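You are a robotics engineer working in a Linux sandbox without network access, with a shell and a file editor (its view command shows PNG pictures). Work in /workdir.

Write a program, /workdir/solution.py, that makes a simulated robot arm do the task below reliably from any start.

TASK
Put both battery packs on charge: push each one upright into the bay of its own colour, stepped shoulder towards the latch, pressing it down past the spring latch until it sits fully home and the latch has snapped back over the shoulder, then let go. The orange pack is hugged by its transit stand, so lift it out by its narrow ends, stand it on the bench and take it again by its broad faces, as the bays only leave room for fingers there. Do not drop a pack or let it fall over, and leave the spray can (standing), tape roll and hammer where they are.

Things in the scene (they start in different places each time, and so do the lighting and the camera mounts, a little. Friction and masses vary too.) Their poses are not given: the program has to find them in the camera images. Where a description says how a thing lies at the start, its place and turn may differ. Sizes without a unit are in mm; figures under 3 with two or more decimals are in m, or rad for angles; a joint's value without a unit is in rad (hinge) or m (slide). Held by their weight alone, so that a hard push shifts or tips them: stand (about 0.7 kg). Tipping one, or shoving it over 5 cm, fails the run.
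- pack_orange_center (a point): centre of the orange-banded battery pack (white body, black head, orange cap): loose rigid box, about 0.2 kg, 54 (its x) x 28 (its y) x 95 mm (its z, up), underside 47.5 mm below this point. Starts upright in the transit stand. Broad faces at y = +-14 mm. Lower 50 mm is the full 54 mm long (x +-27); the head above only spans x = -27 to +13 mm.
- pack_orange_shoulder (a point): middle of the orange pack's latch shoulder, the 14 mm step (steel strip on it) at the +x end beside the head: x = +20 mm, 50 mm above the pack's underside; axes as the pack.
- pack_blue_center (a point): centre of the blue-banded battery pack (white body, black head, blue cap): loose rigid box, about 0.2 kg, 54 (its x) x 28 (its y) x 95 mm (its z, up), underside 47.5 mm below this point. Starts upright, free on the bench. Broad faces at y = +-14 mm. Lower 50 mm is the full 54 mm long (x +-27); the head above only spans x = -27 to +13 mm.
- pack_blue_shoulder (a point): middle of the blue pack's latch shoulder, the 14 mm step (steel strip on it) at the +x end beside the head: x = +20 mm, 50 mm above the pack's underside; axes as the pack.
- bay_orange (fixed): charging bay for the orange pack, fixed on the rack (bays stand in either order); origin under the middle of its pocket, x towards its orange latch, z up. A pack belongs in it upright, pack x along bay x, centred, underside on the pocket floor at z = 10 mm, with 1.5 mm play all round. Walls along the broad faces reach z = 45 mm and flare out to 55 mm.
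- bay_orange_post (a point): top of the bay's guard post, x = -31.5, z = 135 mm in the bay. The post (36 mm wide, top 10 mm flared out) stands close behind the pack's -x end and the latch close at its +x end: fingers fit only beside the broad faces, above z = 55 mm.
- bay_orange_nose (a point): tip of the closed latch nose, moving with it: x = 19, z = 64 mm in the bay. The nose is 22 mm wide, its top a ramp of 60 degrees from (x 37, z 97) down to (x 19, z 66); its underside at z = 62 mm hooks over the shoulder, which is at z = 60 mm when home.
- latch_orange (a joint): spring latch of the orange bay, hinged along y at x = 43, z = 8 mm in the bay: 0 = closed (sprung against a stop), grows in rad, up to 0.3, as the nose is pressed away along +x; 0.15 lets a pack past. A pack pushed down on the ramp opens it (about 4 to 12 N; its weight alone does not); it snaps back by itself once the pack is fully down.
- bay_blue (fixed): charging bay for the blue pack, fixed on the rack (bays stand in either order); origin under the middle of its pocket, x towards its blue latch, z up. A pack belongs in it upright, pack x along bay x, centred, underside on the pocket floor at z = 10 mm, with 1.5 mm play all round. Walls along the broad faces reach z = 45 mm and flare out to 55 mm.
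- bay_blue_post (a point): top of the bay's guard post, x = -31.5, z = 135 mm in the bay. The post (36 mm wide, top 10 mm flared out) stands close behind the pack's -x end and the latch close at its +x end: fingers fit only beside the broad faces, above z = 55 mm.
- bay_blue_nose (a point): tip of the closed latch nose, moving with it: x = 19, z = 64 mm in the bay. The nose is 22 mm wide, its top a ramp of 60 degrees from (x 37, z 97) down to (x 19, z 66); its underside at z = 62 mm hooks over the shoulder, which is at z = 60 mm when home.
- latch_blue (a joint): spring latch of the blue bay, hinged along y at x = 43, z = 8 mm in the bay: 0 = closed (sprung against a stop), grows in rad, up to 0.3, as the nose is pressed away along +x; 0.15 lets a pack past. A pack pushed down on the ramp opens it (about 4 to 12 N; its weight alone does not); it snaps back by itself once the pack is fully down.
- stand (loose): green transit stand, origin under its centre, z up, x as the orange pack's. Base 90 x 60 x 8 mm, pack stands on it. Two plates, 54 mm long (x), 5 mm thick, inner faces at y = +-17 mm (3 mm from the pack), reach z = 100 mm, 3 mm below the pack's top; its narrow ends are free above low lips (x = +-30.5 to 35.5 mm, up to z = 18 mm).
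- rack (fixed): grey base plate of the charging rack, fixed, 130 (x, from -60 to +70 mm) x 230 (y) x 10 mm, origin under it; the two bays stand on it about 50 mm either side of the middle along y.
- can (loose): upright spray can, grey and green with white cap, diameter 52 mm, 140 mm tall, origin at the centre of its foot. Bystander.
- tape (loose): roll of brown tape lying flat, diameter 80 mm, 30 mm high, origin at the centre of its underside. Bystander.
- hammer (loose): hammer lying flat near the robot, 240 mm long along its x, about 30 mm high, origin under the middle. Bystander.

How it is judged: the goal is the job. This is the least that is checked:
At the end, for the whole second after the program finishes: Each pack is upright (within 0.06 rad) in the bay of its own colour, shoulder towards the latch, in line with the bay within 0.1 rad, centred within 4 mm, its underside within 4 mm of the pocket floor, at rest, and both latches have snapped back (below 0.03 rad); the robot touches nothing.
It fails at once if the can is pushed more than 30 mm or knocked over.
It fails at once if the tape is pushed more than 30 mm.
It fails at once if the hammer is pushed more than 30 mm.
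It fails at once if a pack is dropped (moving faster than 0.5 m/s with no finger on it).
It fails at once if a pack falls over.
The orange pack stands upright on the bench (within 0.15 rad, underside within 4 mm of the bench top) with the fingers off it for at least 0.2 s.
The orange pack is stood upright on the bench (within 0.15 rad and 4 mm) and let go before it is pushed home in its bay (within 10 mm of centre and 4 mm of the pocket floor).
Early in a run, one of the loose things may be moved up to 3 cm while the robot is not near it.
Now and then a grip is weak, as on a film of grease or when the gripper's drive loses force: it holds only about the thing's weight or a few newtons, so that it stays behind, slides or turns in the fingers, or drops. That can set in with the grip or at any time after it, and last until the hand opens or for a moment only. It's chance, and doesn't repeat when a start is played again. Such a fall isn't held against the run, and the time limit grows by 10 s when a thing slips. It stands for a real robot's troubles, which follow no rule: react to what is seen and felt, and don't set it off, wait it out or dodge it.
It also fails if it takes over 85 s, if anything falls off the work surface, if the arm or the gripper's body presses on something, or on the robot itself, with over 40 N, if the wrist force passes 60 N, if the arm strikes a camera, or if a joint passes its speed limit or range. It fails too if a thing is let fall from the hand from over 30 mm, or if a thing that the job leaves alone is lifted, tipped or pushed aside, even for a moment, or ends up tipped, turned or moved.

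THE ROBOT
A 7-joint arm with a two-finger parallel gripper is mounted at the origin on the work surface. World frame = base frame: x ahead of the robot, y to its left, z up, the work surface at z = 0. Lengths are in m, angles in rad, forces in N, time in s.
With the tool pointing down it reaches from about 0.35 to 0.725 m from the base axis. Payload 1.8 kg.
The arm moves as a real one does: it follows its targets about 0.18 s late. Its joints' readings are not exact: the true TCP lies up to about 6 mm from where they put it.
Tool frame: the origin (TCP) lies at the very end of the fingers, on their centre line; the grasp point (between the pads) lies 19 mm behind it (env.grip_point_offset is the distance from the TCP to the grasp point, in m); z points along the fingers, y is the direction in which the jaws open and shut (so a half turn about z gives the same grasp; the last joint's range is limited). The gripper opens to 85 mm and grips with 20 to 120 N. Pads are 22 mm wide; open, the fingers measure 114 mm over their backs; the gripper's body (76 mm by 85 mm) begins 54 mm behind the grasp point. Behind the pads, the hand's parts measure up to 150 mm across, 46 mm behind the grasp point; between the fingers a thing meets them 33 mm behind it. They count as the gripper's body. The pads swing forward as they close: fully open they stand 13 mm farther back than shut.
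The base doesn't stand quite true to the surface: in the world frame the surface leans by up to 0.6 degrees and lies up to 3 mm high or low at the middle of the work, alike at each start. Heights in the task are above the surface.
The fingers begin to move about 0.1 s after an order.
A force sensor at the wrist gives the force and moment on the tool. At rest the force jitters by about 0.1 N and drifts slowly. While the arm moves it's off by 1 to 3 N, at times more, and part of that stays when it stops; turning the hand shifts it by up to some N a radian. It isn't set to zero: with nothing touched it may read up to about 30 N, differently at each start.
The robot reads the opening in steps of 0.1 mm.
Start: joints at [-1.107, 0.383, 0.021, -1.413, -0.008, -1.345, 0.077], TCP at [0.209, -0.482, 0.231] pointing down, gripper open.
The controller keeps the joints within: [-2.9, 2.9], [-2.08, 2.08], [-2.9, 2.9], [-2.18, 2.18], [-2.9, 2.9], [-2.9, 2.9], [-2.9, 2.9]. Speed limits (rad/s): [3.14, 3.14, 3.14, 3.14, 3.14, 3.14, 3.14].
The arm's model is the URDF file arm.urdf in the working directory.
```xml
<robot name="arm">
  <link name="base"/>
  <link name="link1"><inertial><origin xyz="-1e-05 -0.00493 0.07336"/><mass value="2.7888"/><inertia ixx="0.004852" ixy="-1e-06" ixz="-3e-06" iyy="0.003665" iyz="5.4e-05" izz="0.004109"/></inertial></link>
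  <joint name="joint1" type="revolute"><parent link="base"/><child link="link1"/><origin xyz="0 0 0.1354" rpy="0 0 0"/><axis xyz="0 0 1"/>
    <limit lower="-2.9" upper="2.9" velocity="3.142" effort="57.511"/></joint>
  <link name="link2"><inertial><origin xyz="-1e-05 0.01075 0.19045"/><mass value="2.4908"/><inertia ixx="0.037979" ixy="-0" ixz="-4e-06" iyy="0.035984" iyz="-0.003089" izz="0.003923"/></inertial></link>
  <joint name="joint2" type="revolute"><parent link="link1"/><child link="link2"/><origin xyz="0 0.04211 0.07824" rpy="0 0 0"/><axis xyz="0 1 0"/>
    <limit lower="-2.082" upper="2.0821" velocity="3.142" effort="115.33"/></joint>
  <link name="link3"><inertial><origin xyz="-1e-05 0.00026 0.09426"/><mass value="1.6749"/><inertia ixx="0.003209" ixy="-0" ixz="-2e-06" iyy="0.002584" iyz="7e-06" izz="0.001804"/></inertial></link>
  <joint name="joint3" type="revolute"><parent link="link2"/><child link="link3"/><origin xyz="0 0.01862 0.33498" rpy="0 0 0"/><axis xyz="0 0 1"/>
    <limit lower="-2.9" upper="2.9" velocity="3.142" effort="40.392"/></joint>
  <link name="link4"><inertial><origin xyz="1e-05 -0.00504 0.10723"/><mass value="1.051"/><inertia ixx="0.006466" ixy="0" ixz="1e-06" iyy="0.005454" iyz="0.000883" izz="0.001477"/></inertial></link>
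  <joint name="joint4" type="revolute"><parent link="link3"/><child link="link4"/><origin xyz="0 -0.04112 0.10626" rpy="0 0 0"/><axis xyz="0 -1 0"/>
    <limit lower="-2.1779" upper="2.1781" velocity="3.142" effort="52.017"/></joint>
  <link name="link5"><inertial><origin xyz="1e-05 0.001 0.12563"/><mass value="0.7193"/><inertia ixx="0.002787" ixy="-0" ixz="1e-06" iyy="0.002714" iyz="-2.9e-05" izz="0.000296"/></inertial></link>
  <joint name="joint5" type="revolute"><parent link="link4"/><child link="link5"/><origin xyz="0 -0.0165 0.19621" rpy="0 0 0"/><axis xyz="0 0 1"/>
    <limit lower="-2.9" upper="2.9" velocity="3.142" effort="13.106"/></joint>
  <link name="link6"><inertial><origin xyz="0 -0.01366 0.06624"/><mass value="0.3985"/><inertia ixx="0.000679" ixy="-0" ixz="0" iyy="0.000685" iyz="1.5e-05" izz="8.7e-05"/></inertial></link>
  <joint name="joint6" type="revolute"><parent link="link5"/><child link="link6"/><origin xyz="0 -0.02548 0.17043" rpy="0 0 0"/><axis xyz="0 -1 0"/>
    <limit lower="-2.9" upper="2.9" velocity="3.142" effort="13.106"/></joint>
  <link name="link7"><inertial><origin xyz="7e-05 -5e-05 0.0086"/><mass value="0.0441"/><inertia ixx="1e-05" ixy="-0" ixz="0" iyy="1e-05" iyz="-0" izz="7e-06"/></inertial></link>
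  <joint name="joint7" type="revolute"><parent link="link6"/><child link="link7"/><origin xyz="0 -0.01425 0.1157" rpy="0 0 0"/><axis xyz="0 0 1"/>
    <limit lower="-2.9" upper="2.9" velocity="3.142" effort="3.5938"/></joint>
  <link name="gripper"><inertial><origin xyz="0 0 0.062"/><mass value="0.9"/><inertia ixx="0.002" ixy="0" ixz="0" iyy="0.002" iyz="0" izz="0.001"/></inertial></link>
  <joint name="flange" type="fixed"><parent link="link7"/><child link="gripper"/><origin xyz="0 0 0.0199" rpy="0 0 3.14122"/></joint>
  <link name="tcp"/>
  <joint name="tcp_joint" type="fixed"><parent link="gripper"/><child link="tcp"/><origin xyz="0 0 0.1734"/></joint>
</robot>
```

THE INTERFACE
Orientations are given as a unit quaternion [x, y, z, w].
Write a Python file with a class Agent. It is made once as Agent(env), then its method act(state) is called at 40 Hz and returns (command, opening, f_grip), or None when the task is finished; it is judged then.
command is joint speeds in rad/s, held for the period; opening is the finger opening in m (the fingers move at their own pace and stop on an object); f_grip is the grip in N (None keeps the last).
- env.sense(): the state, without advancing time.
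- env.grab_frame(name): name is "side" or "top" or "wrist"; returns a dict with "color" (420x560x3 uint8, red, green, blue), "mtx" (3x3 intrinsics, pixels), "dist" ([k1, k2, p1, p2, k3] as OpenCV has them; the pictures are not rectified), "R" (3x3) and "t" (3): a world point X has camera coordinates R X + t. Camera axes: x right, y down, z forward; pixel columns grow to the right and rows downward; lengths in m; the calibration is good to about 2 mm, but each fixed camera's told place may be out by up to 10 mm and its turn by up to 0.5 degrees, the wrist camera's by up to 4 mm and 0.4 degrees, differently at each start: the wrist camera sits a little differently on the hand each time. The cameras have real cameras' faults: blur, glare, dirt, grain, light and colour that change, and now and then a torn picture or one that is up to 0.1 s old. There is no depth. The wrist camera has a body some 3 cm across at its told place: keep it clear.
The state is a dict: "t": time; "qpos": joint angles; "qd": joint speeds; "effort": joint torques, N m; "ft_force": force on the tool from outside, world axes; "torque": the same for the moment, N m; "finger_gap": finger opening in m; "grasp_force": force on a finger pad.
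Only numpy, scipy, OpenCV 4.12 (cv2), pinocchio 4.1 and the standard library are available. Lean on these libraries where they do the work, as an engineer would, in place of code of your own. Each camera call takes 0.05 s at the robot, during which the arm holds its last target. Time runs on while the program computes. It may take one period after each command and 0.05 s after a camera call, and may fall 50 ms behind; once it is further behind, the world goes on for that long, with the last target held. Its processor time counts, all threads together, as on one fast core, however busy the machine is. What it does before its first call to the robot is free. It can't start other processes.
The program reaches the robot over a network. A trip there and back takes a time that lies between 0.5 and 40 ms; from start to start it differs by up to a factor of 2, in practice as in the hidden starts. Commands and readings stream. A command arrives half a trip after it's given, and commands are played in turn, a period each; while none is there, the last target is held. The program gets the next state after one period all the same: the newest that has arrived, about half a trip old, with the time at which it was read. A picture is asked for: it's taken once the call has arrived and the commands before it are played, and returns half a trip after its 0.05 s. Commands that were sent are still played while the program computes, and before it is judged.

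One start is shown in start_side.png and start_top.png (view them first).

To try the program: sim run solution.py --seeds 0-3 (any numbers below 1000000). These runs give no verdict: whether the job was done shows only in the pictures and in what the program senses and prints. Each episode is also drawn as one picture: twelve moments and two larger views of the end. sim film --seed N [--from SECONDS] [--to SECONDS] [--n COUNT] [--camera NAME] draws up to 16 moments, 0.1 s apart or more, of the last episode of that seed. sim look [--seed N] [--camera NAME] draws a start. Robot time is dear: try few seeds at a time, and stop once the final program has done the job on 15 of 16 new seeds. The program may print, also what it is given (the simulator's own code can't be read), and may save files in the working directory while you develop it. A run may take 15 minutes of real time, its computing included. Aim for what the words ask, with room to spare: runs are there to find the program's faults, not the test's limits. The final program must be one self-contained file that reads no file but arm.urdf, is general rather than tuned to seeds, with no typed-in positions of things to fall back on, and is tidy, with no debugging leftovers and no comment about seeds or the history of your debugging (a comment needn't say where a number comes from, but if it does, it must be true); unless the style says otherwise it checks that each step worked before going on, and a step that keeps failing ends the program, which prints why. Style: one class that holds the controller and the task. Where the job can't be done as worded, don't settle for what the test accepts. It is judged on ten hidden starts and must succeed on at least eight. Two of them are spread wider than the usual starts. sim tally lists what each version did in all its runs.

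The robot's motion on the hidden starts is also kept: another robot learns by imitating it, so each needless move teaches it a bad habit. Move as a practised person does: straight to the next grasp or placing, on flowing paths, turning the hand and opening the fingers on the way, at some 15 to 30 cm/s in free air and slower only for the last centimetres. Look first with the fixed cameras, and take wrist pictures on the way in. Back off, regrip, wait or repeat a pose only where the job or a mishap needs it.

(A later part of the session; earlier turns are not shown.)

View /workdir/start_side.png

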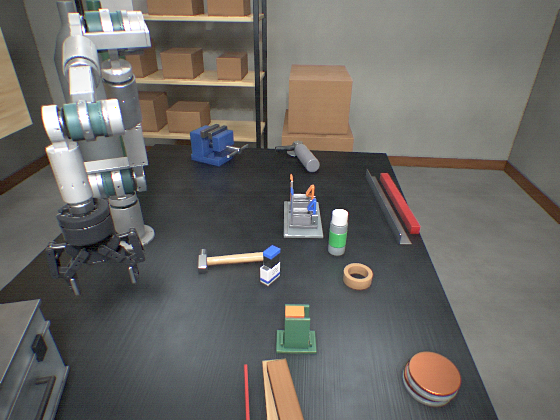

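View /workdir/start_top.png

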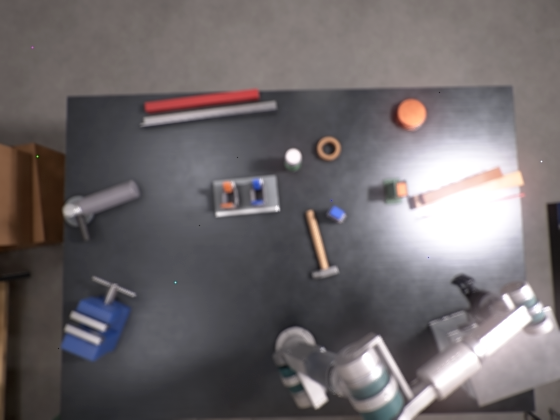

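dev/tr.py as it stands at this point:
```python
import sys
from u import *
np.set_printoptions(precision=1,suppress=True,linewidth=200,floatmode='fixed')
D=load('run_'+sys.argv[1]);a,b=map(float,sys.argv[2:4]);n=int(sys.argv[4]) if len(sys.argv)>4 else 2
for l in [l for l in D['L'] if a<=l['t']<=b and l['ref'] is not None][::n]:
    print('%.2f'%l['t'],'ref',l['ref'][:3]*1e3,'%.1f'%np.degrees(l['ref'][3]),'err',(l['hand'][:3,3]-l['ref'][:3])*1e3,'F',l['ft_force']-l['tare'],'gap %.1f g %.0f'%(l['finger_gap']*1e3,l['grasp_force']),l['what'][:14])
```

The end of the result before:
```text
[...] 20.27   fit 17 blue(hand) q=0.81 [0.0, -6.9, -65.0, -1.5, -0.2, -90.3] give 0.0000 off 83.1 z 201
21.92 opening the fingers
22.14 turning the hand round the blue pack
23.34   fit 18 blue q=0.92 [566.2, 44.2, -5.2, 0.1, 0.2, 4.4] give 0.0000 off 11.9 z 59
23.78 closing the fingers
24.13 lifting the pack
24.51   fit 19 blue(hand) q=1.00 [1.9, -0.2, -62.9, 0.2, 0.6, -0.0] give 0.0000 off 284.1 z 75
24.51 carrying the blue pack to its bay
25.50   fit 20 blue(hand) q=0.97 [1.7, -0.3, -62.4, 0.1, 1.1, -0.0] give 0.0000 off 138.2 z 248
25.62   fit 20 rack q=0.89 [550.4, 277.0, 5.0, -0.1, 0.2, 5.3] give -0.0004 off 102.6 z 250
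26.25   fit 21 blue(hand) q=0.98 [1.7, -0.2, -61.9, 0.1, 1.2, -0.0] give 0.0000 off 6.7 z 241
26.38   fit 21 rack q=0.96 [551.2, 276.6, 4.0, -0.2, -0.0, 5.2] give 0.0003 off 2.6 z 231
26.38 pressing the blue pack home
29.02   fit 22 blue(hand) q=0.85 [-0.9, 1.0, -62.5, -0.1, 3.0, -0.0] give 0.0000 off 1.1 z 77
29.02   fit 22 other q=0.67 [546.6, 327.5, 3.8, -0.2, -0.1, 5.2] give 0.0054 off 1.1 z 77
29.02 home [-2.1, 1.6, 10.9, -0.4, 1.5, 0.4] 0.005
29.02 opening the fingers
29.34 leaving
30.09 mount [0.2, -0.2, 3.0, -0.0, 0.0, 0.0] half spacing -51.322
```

```bash
cd /workdir/dev; python3 vf.py 0:14,15,16,20 1:8,9,10,11,12,20 2:15,18; python3 tr.py 1 12 14 2;  python3 tr.py 2 18.8 20 1; python3 tr.py 0 12.2 14.4 3
```

View /workdir/dev/w.png

View /workdir/pics/film_25_2.png

```text
12.02 ref [560.9 202.1 210.8] 16.1 err [-0.1 -0.8 17.4] F [ 1.2 -1.0 -1.5] gap 27.0 g 80 pressing the o
12.07 ref [560.9 202.1 205.8] 16.0 err [ 0.1 -0.5 19.0] F [-0.2  0.5 -1.3] gap 27.0 g 80 pressing the o
12.12 ref [560.9 202.1 200.8] 16.0 err [ 1.0 -1.3 21.2] F [ 0.6 -0.5 -0.5] gap 27.0 g 80 pressing the o
12.17 ref [560.9 202.1 195.8] 16.0 err [ 0.6 -0.2 22.2] F [-0.3  0.7 -0.7] gap 27.0 g 80 pressing the o
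12.22 ref [560.9 202.1 190.8] 16.0 err [ 0.3  0.2 22.5] F [0.1 0.1 0.6] gap 27.0 g 80 pressing the o
12.27 ref [560.9 202.1 185.8] 16.0 err [ 0.5 -0.2 22.9] F [-0.1  0.2 -0.9] gap 27.0 g 80 pressing the o
12.32 ref [560.9 202.1 180.8] 15.9 err [ 0.3 -0.1 23.1] F [-0.0 -1.1 -0.9] gap 27.0 g 80 pressing the o
12.37 ref [560.9 202.1 175.8] 15.9 err [ 0.2  0.0 23.0] F [-0.6 -0.9 -0.8] gap 27.0 g 80 pressing the o
12.42 ref [560.8 202.1 170.8] 15.9 err [ 0.2 -0.2 23.0] F [-0.8 -0.9  1.1] gap 27.0 g 80 pressing the o
12.47 ref [560.8 202.1 165.8] 15.9 err [ 0.4 -0.4 23.1] F [-0.5  0.1  0.5] gap 27.0 g 80 pressing the o
12.52 ref [560.8 202.1 161.0] 15.9 err [ 0.6 -0.5 23.0] F [-0.6  0.0  1.8] gap 27.0 g 80 pressing the o
12.57 ref [560.8 202.1 156.6] 15.9 err [ 0.7 -0.6 22.4] F [ 0.5 -0.2  0.6] gap 27.0 g 80 pressing the o
12.62 ref [560.8 202.1 152.7] 15.9 err [ 1.0 -0.6 21.4] F [ 0.7 -0.2  0.4] gap 27.0 g 80 pressing the o
12.67 ref [560.8 202.1 149.1] 15.9 err [ 1.2 -0.7 19.9] F [ 0.7 -0.5  1.1] gap 27.0 g 80 pressing the o
12.72 ref [560.8 202.1 145.9] 15.9 err [ 1.4 -0.8 18.4] F [-0.5 -1.4  1.1] gap 27.0 g 80 pressing the o
12.77 ref [560.8 202.1 142.9] 15.9 err [ 1.7 -0.9 16.9] F [-0.4 -1.1  0.5] gap 27.0 g 80 pressing the o
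12.82 ref [560.8 202.1 139.9] 15.9 err [ 1.9 -1.3 15.9] F [ 1.6 -0.2 -0.1] gap 27.0 g 80 pressing the o
12.87 ref [560.8 202.1 136.9] 15.9 err [ 2.1 -1.3 15.4] F [ 2.4 -0.3 -0.3] gap 27.0 g 80 pressing the o
12.92 ref [560.8 202.1 133.9] 15.9 err [ 2.1 -0.8 15.1] F [3.3 0.4 1.1] gap 27.0 g 80 pressing the o
12.97 ref [560.8 202.1 130.9] 15.9 err [ 2.1 -0.6 15.2] F [2.6 0.6 2.8] gap 27.0 g 80 pressing the o
13.02 ref [560.8 202.1 127.9] 15.9 err [ 2.2 -0.6 15.5] F [ 2.2 -0.4  3.2] gap 27.0 g 80 pressing the o
13.07 ref [560.8 202.1 124.9] 15.9 err [ 2.4 -0.6 15.6] F [3.2 0.7 3.8] gap 27.0 g 80 pressing the o
13.12 ref [560.7 202.1 121.9] 15.9 err [ 2.5 -0.6 15.8] F [3.4 1.5 5.5] gap 27.0 g 80 pressing the o
13.17 ref [560.7 202.1 118.9] 15.9 err [ 2.7 -0.6 16.1] F [4.9 1.6 5.2] gap 27.0 g 80 pressing the o
13.22 ref [560.7 202.1 115.9] 15.9 err [ 2.8 -0.4 15.3] F [7.8 1.0 3.1] gap 27.0 g 80 pressing the o
13.27 ref [560.7 202.1 112.9] 15.9 err [ 2.9 -0.3 15.1] F [7.7 2.5 2.8] gap 27.0 g 80 pressing the o
13.32 ref [560.7 202.1 109.9] 15.9 err [ 3.1 -0.3 15.2] F [7.7 2.6 2.7] gap 27.0 g 80 pressing the o
13.37 ref [560.7 202.1 106.9] 15.9 err [ 3.2 -0.3 15.2] F [7.4 2.1 3.3] gap 27.0 g 80 pressing the o
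13.42 ref [560.7 202.1 103.9] 15.9 err [ 3.4 -0.3 15.3] F [7.1 1.2 2.6] gap 27.0 g 80 pressing the o
13.47 ref [560.7 202.1 100.9] 15.9 err [ 3.6 -0.3 15.4] F [7.4 1.1 3.4] gap 27.0 g 80 pressing the o
13.52 ref [560.7 202.1  97.9] 15.9 err [ 3.6 -0.1 15.9] F [7.0 2.1 9.7] gap 27.0 g 81 pressing the o
13.57 ref [560.7 202.1  95.2] 15.9 err [ 3.6 -0.0 17.9] F [ 3.3  1.2 18.7] gap 27.0 g 82 pressing the o
13.62 ref [560.7 202.1  94.1] 15.9 err [ 3.7 -0.0 18.4] F [ 1.9  0.7 22.6] gap 27.0 g 83 pressing the o
13.67 ref [560.7 202.1 111.8] 15.9 err [3.7 0.1 0.0] F [-1.7  0.2 32.2] gap 27.0 g 85 pressing the o
13.80 ref [560.7 202.1 111.8] 15.9 err [ 4.0  0.5 -8.8] F [11.6 -0.8 -0.3] gap 27.0 g 81 opening the fi
13.85 ref [560.7 202.1 111.8] 15.9 err [  3.7   1.3 -13.7] F [12.8  5.1 -4.0] gap 27.0 g 79 opening the fi
13.90 ref [560.7 202.1 111.8] 15.9 err [  3.3   1.1 -13.5] F [15.2  5.0 -1.4] gap 28.4 g 1 opening the fi
13.95 ref [560.7 202.1 112.5] 15.9 err [ -6.5   0.5 -13.8] F [-3.2 -0.4 -1.6] gap 35.3 g 0 opening the fi
18.81 ref [ 446.6 -134.5   62.6] 24.7 err [-0.5  0.1  7.8] F [ 0.5  0.4 -0.3] gap 46.0 g 0 reaching for t
18.83 ref [ 446.6 -134.5   62.5] 24.7 err [-0.5  0.0  6.5] F [ 0.8  0.4 -1.1] gap 46.0 g 0 reaching for t
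18.86 ref [ 446.6 -134.5   62.4] 24.7 err [-0.5 -0.0  5.3] F [ 0.4  0.5 -0.9] gap 46.0 g 0 reaching for t
18.88 ref [ 446.6 -134.5   62.3] 24.7 err [-0.5 -0.0  4.3] F [ 0.3  0.0 -1.3] gap 46.0 g 0 closing the fi
18.91 ref [ 446.6 -134.5   62.3] 24.7 err [-0.4  0.0  3.5] F [ 0.5  0.3 -1.1] gap 46.0 g 0 closing the fi
18.93 ref [ 446.6 -134.5   62.2] 24.7 err [-0.4  0.1  2.8] F [-0.0  0.6 -0.6] gap 46.0 g 0 closing the fi
18.96 ref [ 446.6 -134.5   62.2] 24.7 err [-0.4  0.0  2.2] F [ 0.1  0.8 -0.6] gap 46.0 g 0 closing the fi
18.98 ref [ 446.6 -134.5   62.2] 24.7 err [-0.4 -0.0  1.8] F [-0.2  0.6 -1.0] gap 46.0 g 0 closing the fi
19.01 ref [ 446.6 -134.5   62.2] 24.7 err [-0.3 -0.1  1.4] F [-0.2  0.3 -0.9] gap 46.0 g 0 closing the fi
19.03 ref [ 446.6 -134.5   62.2] 24.7 err [-0.3 -0.1  1.1] F [-0.4  0.3 -0.7] gap 45.5 g 0 closing the fi
19.06 ref [ 446.6 -134.5   62.2] 24.7 err [-0.3 -0.0  0.9] F [-0.4  0.1 -0.6] gap 42.4 g 0 closing the fi
19.08 ref [ 446.6 -134.5   62.1] 24.7 err [-0.3 -0.0  0.6] F [-0.2 -0.0 -0.9] gap 38.9 g 0 closing the fi
19.11 ref [ 446.6 -134.5   62.1] 24.7 err [-0.3 -0.0  0.5] F [ 0.1  0.1 -0.5] gap 35.2 g 0 closing the fi
19.13 ref [ 446.6 -134.5   62.1] 24.7 err [-0.3 -0.1  0.4] F [-0.1  0.0 -0.6] gap 31.4 g 0 closing the fi
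19.16 ref [ 446.6 -134.5   62.1] 24.7 err [-0.3  0.1  0.3] F [-1.9  1.7  2.5] gap 27.8 g 7 closing the fi
19.18 ref [ 446.6 -134.5   62.1] 24.7 err [ 0.3 -0.2  0.5] F [-0.3 -0.3 -1.0] gap 26.8 g 81 closing the fi
19.21 ref [ 446.6 -134.5   62.1] 24.7 err [ 0.5 -0.4  0.5] F [0.6 0.7 7.2] gap 26.8 g 82 closing the fi
19.23 ref [ 446.6 -134.5   62.8] 24.7 err [ 0.4 -0.3 -0.2] F [-0.0 -0.4  0.9] gap 26.8 g 81 lifting the pa
19.26 ref [ 446.6 -134.5   64.2] 24.7 err [ 0.4 -0.3 -1.6] F [ 0.3 -0.3  4.5] gap 26.8 g 81 lifting the pa
19.28 ref [ 446.6 -134.5   66.3] 24.7 err [ 0.4 -0.3 -3.7] F [0.2 0.0 2.6] gap 26.8 g 82 lifting the pa
19.31 ref [ 446.6 -134.5   69.0] 24.7 err [ 0.4 -0.3 -6.4] F [0.4 0.2 4.1] gap 26.8 g 81 lifting the pa
19.33 ref [ 446.6 -134.5   72.4] 24.7 err [ 0.4 -0.3 -9.8] F [0.3 0.2 3.9] gap 26.8 g 81 lifting the pa
19.36 ref [ 446.6 -134.5   76.6] 24.7 err [  0.3  -0.2 -14.0] F [-0.0  0.5  4.4] gap 26.8 g 82 lifting the pa
19.38 ref [ 446.6 -134.5   81.4] 24.7 err [  0.3  -0.2 -18.8] F [0.3 0.0 4.0] gap 26.8 g 82 lifting the pa
19.41 ref [ 446.6 -134.5   86.9] 24.7 err [  0.3  -0.2 -24.3] F [0.2 0.1 3.5] gap 26.8 g 82 lifting the pa
19.43 ref [ 446.6 -134.5   93.1] 24.7 err [  0.3  -0.2 -30.6] F [0.0 0.2 2.0] gap 27.5 g 40 lifting the pa
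19.46 ref [ 446.6 -134.5   99.3] 24.7 err [  0.0  -0.1 -36.8] F [ 2.4 -0.4 -2.7] gap 27.7 g 23 lifting the pa
19.48 ref [ 446.6 -134.5  105.6] 24.7 err [ -1.5   0.4 -42.6] F [ 0.2 -0.7 -3.8] gap 27.8 g 19 lifting the pa
19.51 ref [ 446.6 -134.5  111.8] 24.7 err [ -3.3   1.2 -47.6] F [ 0.2 -0.8 -4.5] gap 27.8 g 17 lifting the pa
19.53 ref [ 446.7 -133.9  118.1] 24.4 err [ -5.1   1.3 -51.5] F [ 0.1  0.0 -3.4] gap 27.8 g 15 lifting the pa
19.56 ref [ 446.9 -132.8  124.3] 24.0 err [ -5.9   0.5 -54.7] F [-0.1  0.6 -4.2] gap 27.8 g 14 lifting the pa
19.58 ref [ 447.1 -131.1  130.6] 23.4 err [ -5.8  -1.2 -57.1] F [-0.5 -0.0 -3.3] gap 27.8 g 12 lifting the pa
19.61 ref [ 447.4 -128.9  136.8] 22.5 err [ -5.8  -3.7 -58.9] F [ 0.2 -1.3 -2.6] gap 27.8 g 11 lifting the pa
19.73 ref [ 447.7 -126.1  143.1] 21.6 err [ -4.9  -7.4 -40.6] F [-0.5 -1.7  1.0] gap 20.6 g 0 lifting the pa
19.75 ref [ 448.2 -122.8  149.3] 20.6 err [ -4.8 -10.7 -41.7] F [-1.0  0.1  1.4] gap 16.5 g 0 lifting the pa
19.77 ref [ 448.7 -118.8  155.6] 19.7 err [ -4.8 -14.2 -43.8] F [ 0.6 -0.9  1.3] gap 12.5 g 0 lifting the pa
19.80 ref [ 449.3 -114.4  161.8] 18.8 err [ -5.0 -18.1 -46.7] F [ 0.2 -0.3  0.7] gap 8.5 g 0 lifting the pa
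19.82 ref [ 449.9 -109.4  168.1] 17.9 err [ -5.5 -22.5 -49.9] F [ 0.3 -0.0 -0.5] gap 4.4 g 0 lifting the pa
19.85 ref [ 450.7 -103.8  174.3] 17.0 err [ -6.3 -27.6 -53.0] F [-1.0 -1.4 -1.6] gap 1.0 g 0 lifting the pa
19.88 ref [ 450.7 -103.8  125.0] 17.0 err [ -6.5 -26.8   0.0] F [-1.1 -0.1 -1.3] gap 0.1 g 0 lifting the pa
19.90 ref [ 450.7 -103.8  125.0] 17.0 err [ -6.5 -25.6   4.2] F [-2.5  0.2 -1.3] gap 0.0 g 0 lifting the pa
12.20 ref [570.5 124.7 144.9] -18.2 err [-0.2 -0.1 15.2] F [-0.2 -1.1  0.4] gap 27.0 g 80 pressing the o
12.28 ref [570.5 124.7 140.4] -18.2 err [-0.1 -0.2 14.7] F [-0.8  0.6 -0.6] gap 27.0 g 80 pressing the o
12.35 ref [570.5 124.7 135.9] -18.2 err [-0.1 -0.2 14.4] F [ 0.1  0.2 -0.5] gap 27.0 g 80 pressing the o
12.43 ref [570.5 124.7 131.4] -18.2 err [-0.8  0.3 14.4] F [-2.8  0.6  0.8] gap 27.0 g 80 pressing the o
12.50 ref [570.5 124.7 126.9] -18.2 err [-0.6  0.9 14.6] F [-1.6  0.6  2.1] gap 27.0 g 80 pressing the o
12.57 ref [570.5 124.7 122.4] -18.2 err [-0.4  1.7 15.0] F [-1.6  1.2  4.0] gap 27.0 g 80 pressing the o
12.65 ref [570.5 124.7 117.9] -18.2 err [-0.5  1.4 14.2] F [-0.6  0.2  0.5] gap 27.0 g 80 pressing the o
12.72 ref [570.5 124.7 113.4] -18.2 err [-0.6  1.0 14.0] F [-1.1 -0.6  1.1] gap 27.0 g 80 pressing the o
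12.80 ref [570.5 124.7 108.9] -18.2 err [-0.6  1.0 13.9] F [-1.3  0.2  0.6] gap 27.0 g 80 pressing the o
12.88 ref [570.5 124.7 104.4] -18.2 err [-0.6  1.0 14.0] F [-1.4 -0.2  0.8] gap 27.0 g 80 pressing the o
12.95 ref [570.5 124.7  99.9] -18.2 err [-1.0 -0.5 14.2] F [-3.0 -2.1  2.8] gap 27.0 g 80 pressing the o
13.03 ref [570.5 124.7  95.4] -18.2 err [-1.1 -0.9 13.7] F [-2.6 -2.1  0.3] gap 27.0 g 80 pressing the o
13.10 ref [570.4 124.7  90.9] -18.2 err [-0.9 -1.2 13.6] F [-2.5  0.1  0.2] gap 27.0 g 80 pressing the o
13.18 ref [570.4 124.7  87.4] -18.2 err [-0.6 -1.3 12.8] F [-3.0 -0.7  1.2] gap 27.0 g 80 pressing the o
13.25 ref [570.4 124.7  85.0] -18.2 err [-0.4 -1.3 10.9] F [-3.1 -0.9  0.5] gap 27.0 g 80 pressing the o
13.32 ref [570.4 124.7  83.3] -18.2 err [-0.4 -1.3  8.5] F [-2.8 -1.7  0.6] gap 27.0 g 80 pressing the o
13.40 ref [570.4 124.7  82.1] -18.2 err [-0.3 -1.4  6.3] F [-3.0 -1.1  0.4] gap 27.0 g 80 pressing the o
13.47 ref [570.4 124.7  81.0] -18.2 err [-0.1 -1.6  4.3] F [-2.9 -0.8 -1.3] gap 27.0 g 80 pressing the o
13.55 ref [570.4 124.7  80.0] -18.2 err [-0.0 -1.8  3.7] F [-3.2 -0.2  0.5] gap 27.0 g 80 pressing the o
13.62 ref [570.4 124.7  78.9] -18.2 err [ 0.4 -1.9  3.2] F [-2.0 -1.1 -3.2] gap 27.0 g 79 pressing the o
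13.70 ref [570.4 124.7  77.9] -18.2 err [ 0.4 -1.9  3.0] F [-1.8 -1.2 -0.7] gap 27.0 g 80 pressing the o
13.78 ref [570.4 124.7  76.8] -18.2 err [ 0.4 -1.8  3.5] F [-2.3 -1.5  0.9] gap 27.0 g 80 pressing the o
13.85 ref [570.4 124.7  75.8] -18.2 err [ 0.5 -1.8  3.7] F [-2.4 -1.4  2.9] gap 27.0 g 80 pressing the o
13.93 ref [570.4 124.7  74.7] -18.2 err [ 0.6 -1.7  4.7] F [-3.7 -1.8  7.3] gap 27.0 g 81 pressing the o
14.00 ref [570.4 124.7  74.0] -18.2 err [ 0.7 -1.7  5.3] F [-4.7 -1.5 11.7] gap 27.0 g 81 pressing the o
14.07 ref [570.4 124.7  79.3] -18.2 err [ 0.8 -1.7  0.0] F [-5.6 -1.6 15.0] gap 27.0 g 82 opening the fi
14.25 ref [570.4 124.7  79.3] -18.2 err [ 0.9 -1.6 -0.1] F [-7.2 -1.8 19.7] gap 27.0 g 83 opening the fi
14.32 ref [570.4 124.7  79.3] -18.2 err [ 0.8 -1.6 -0.2] F [-7.4 -1.5 18.0] gap 27.5 g 44 opening the fi
14.40 ref [570.4 124.7  80.0] -18.2 err [ 2.3  2.1 -2.8] F [ 0.3 -1.3  0.4] gap 37.7 g 0 opening the fi
```

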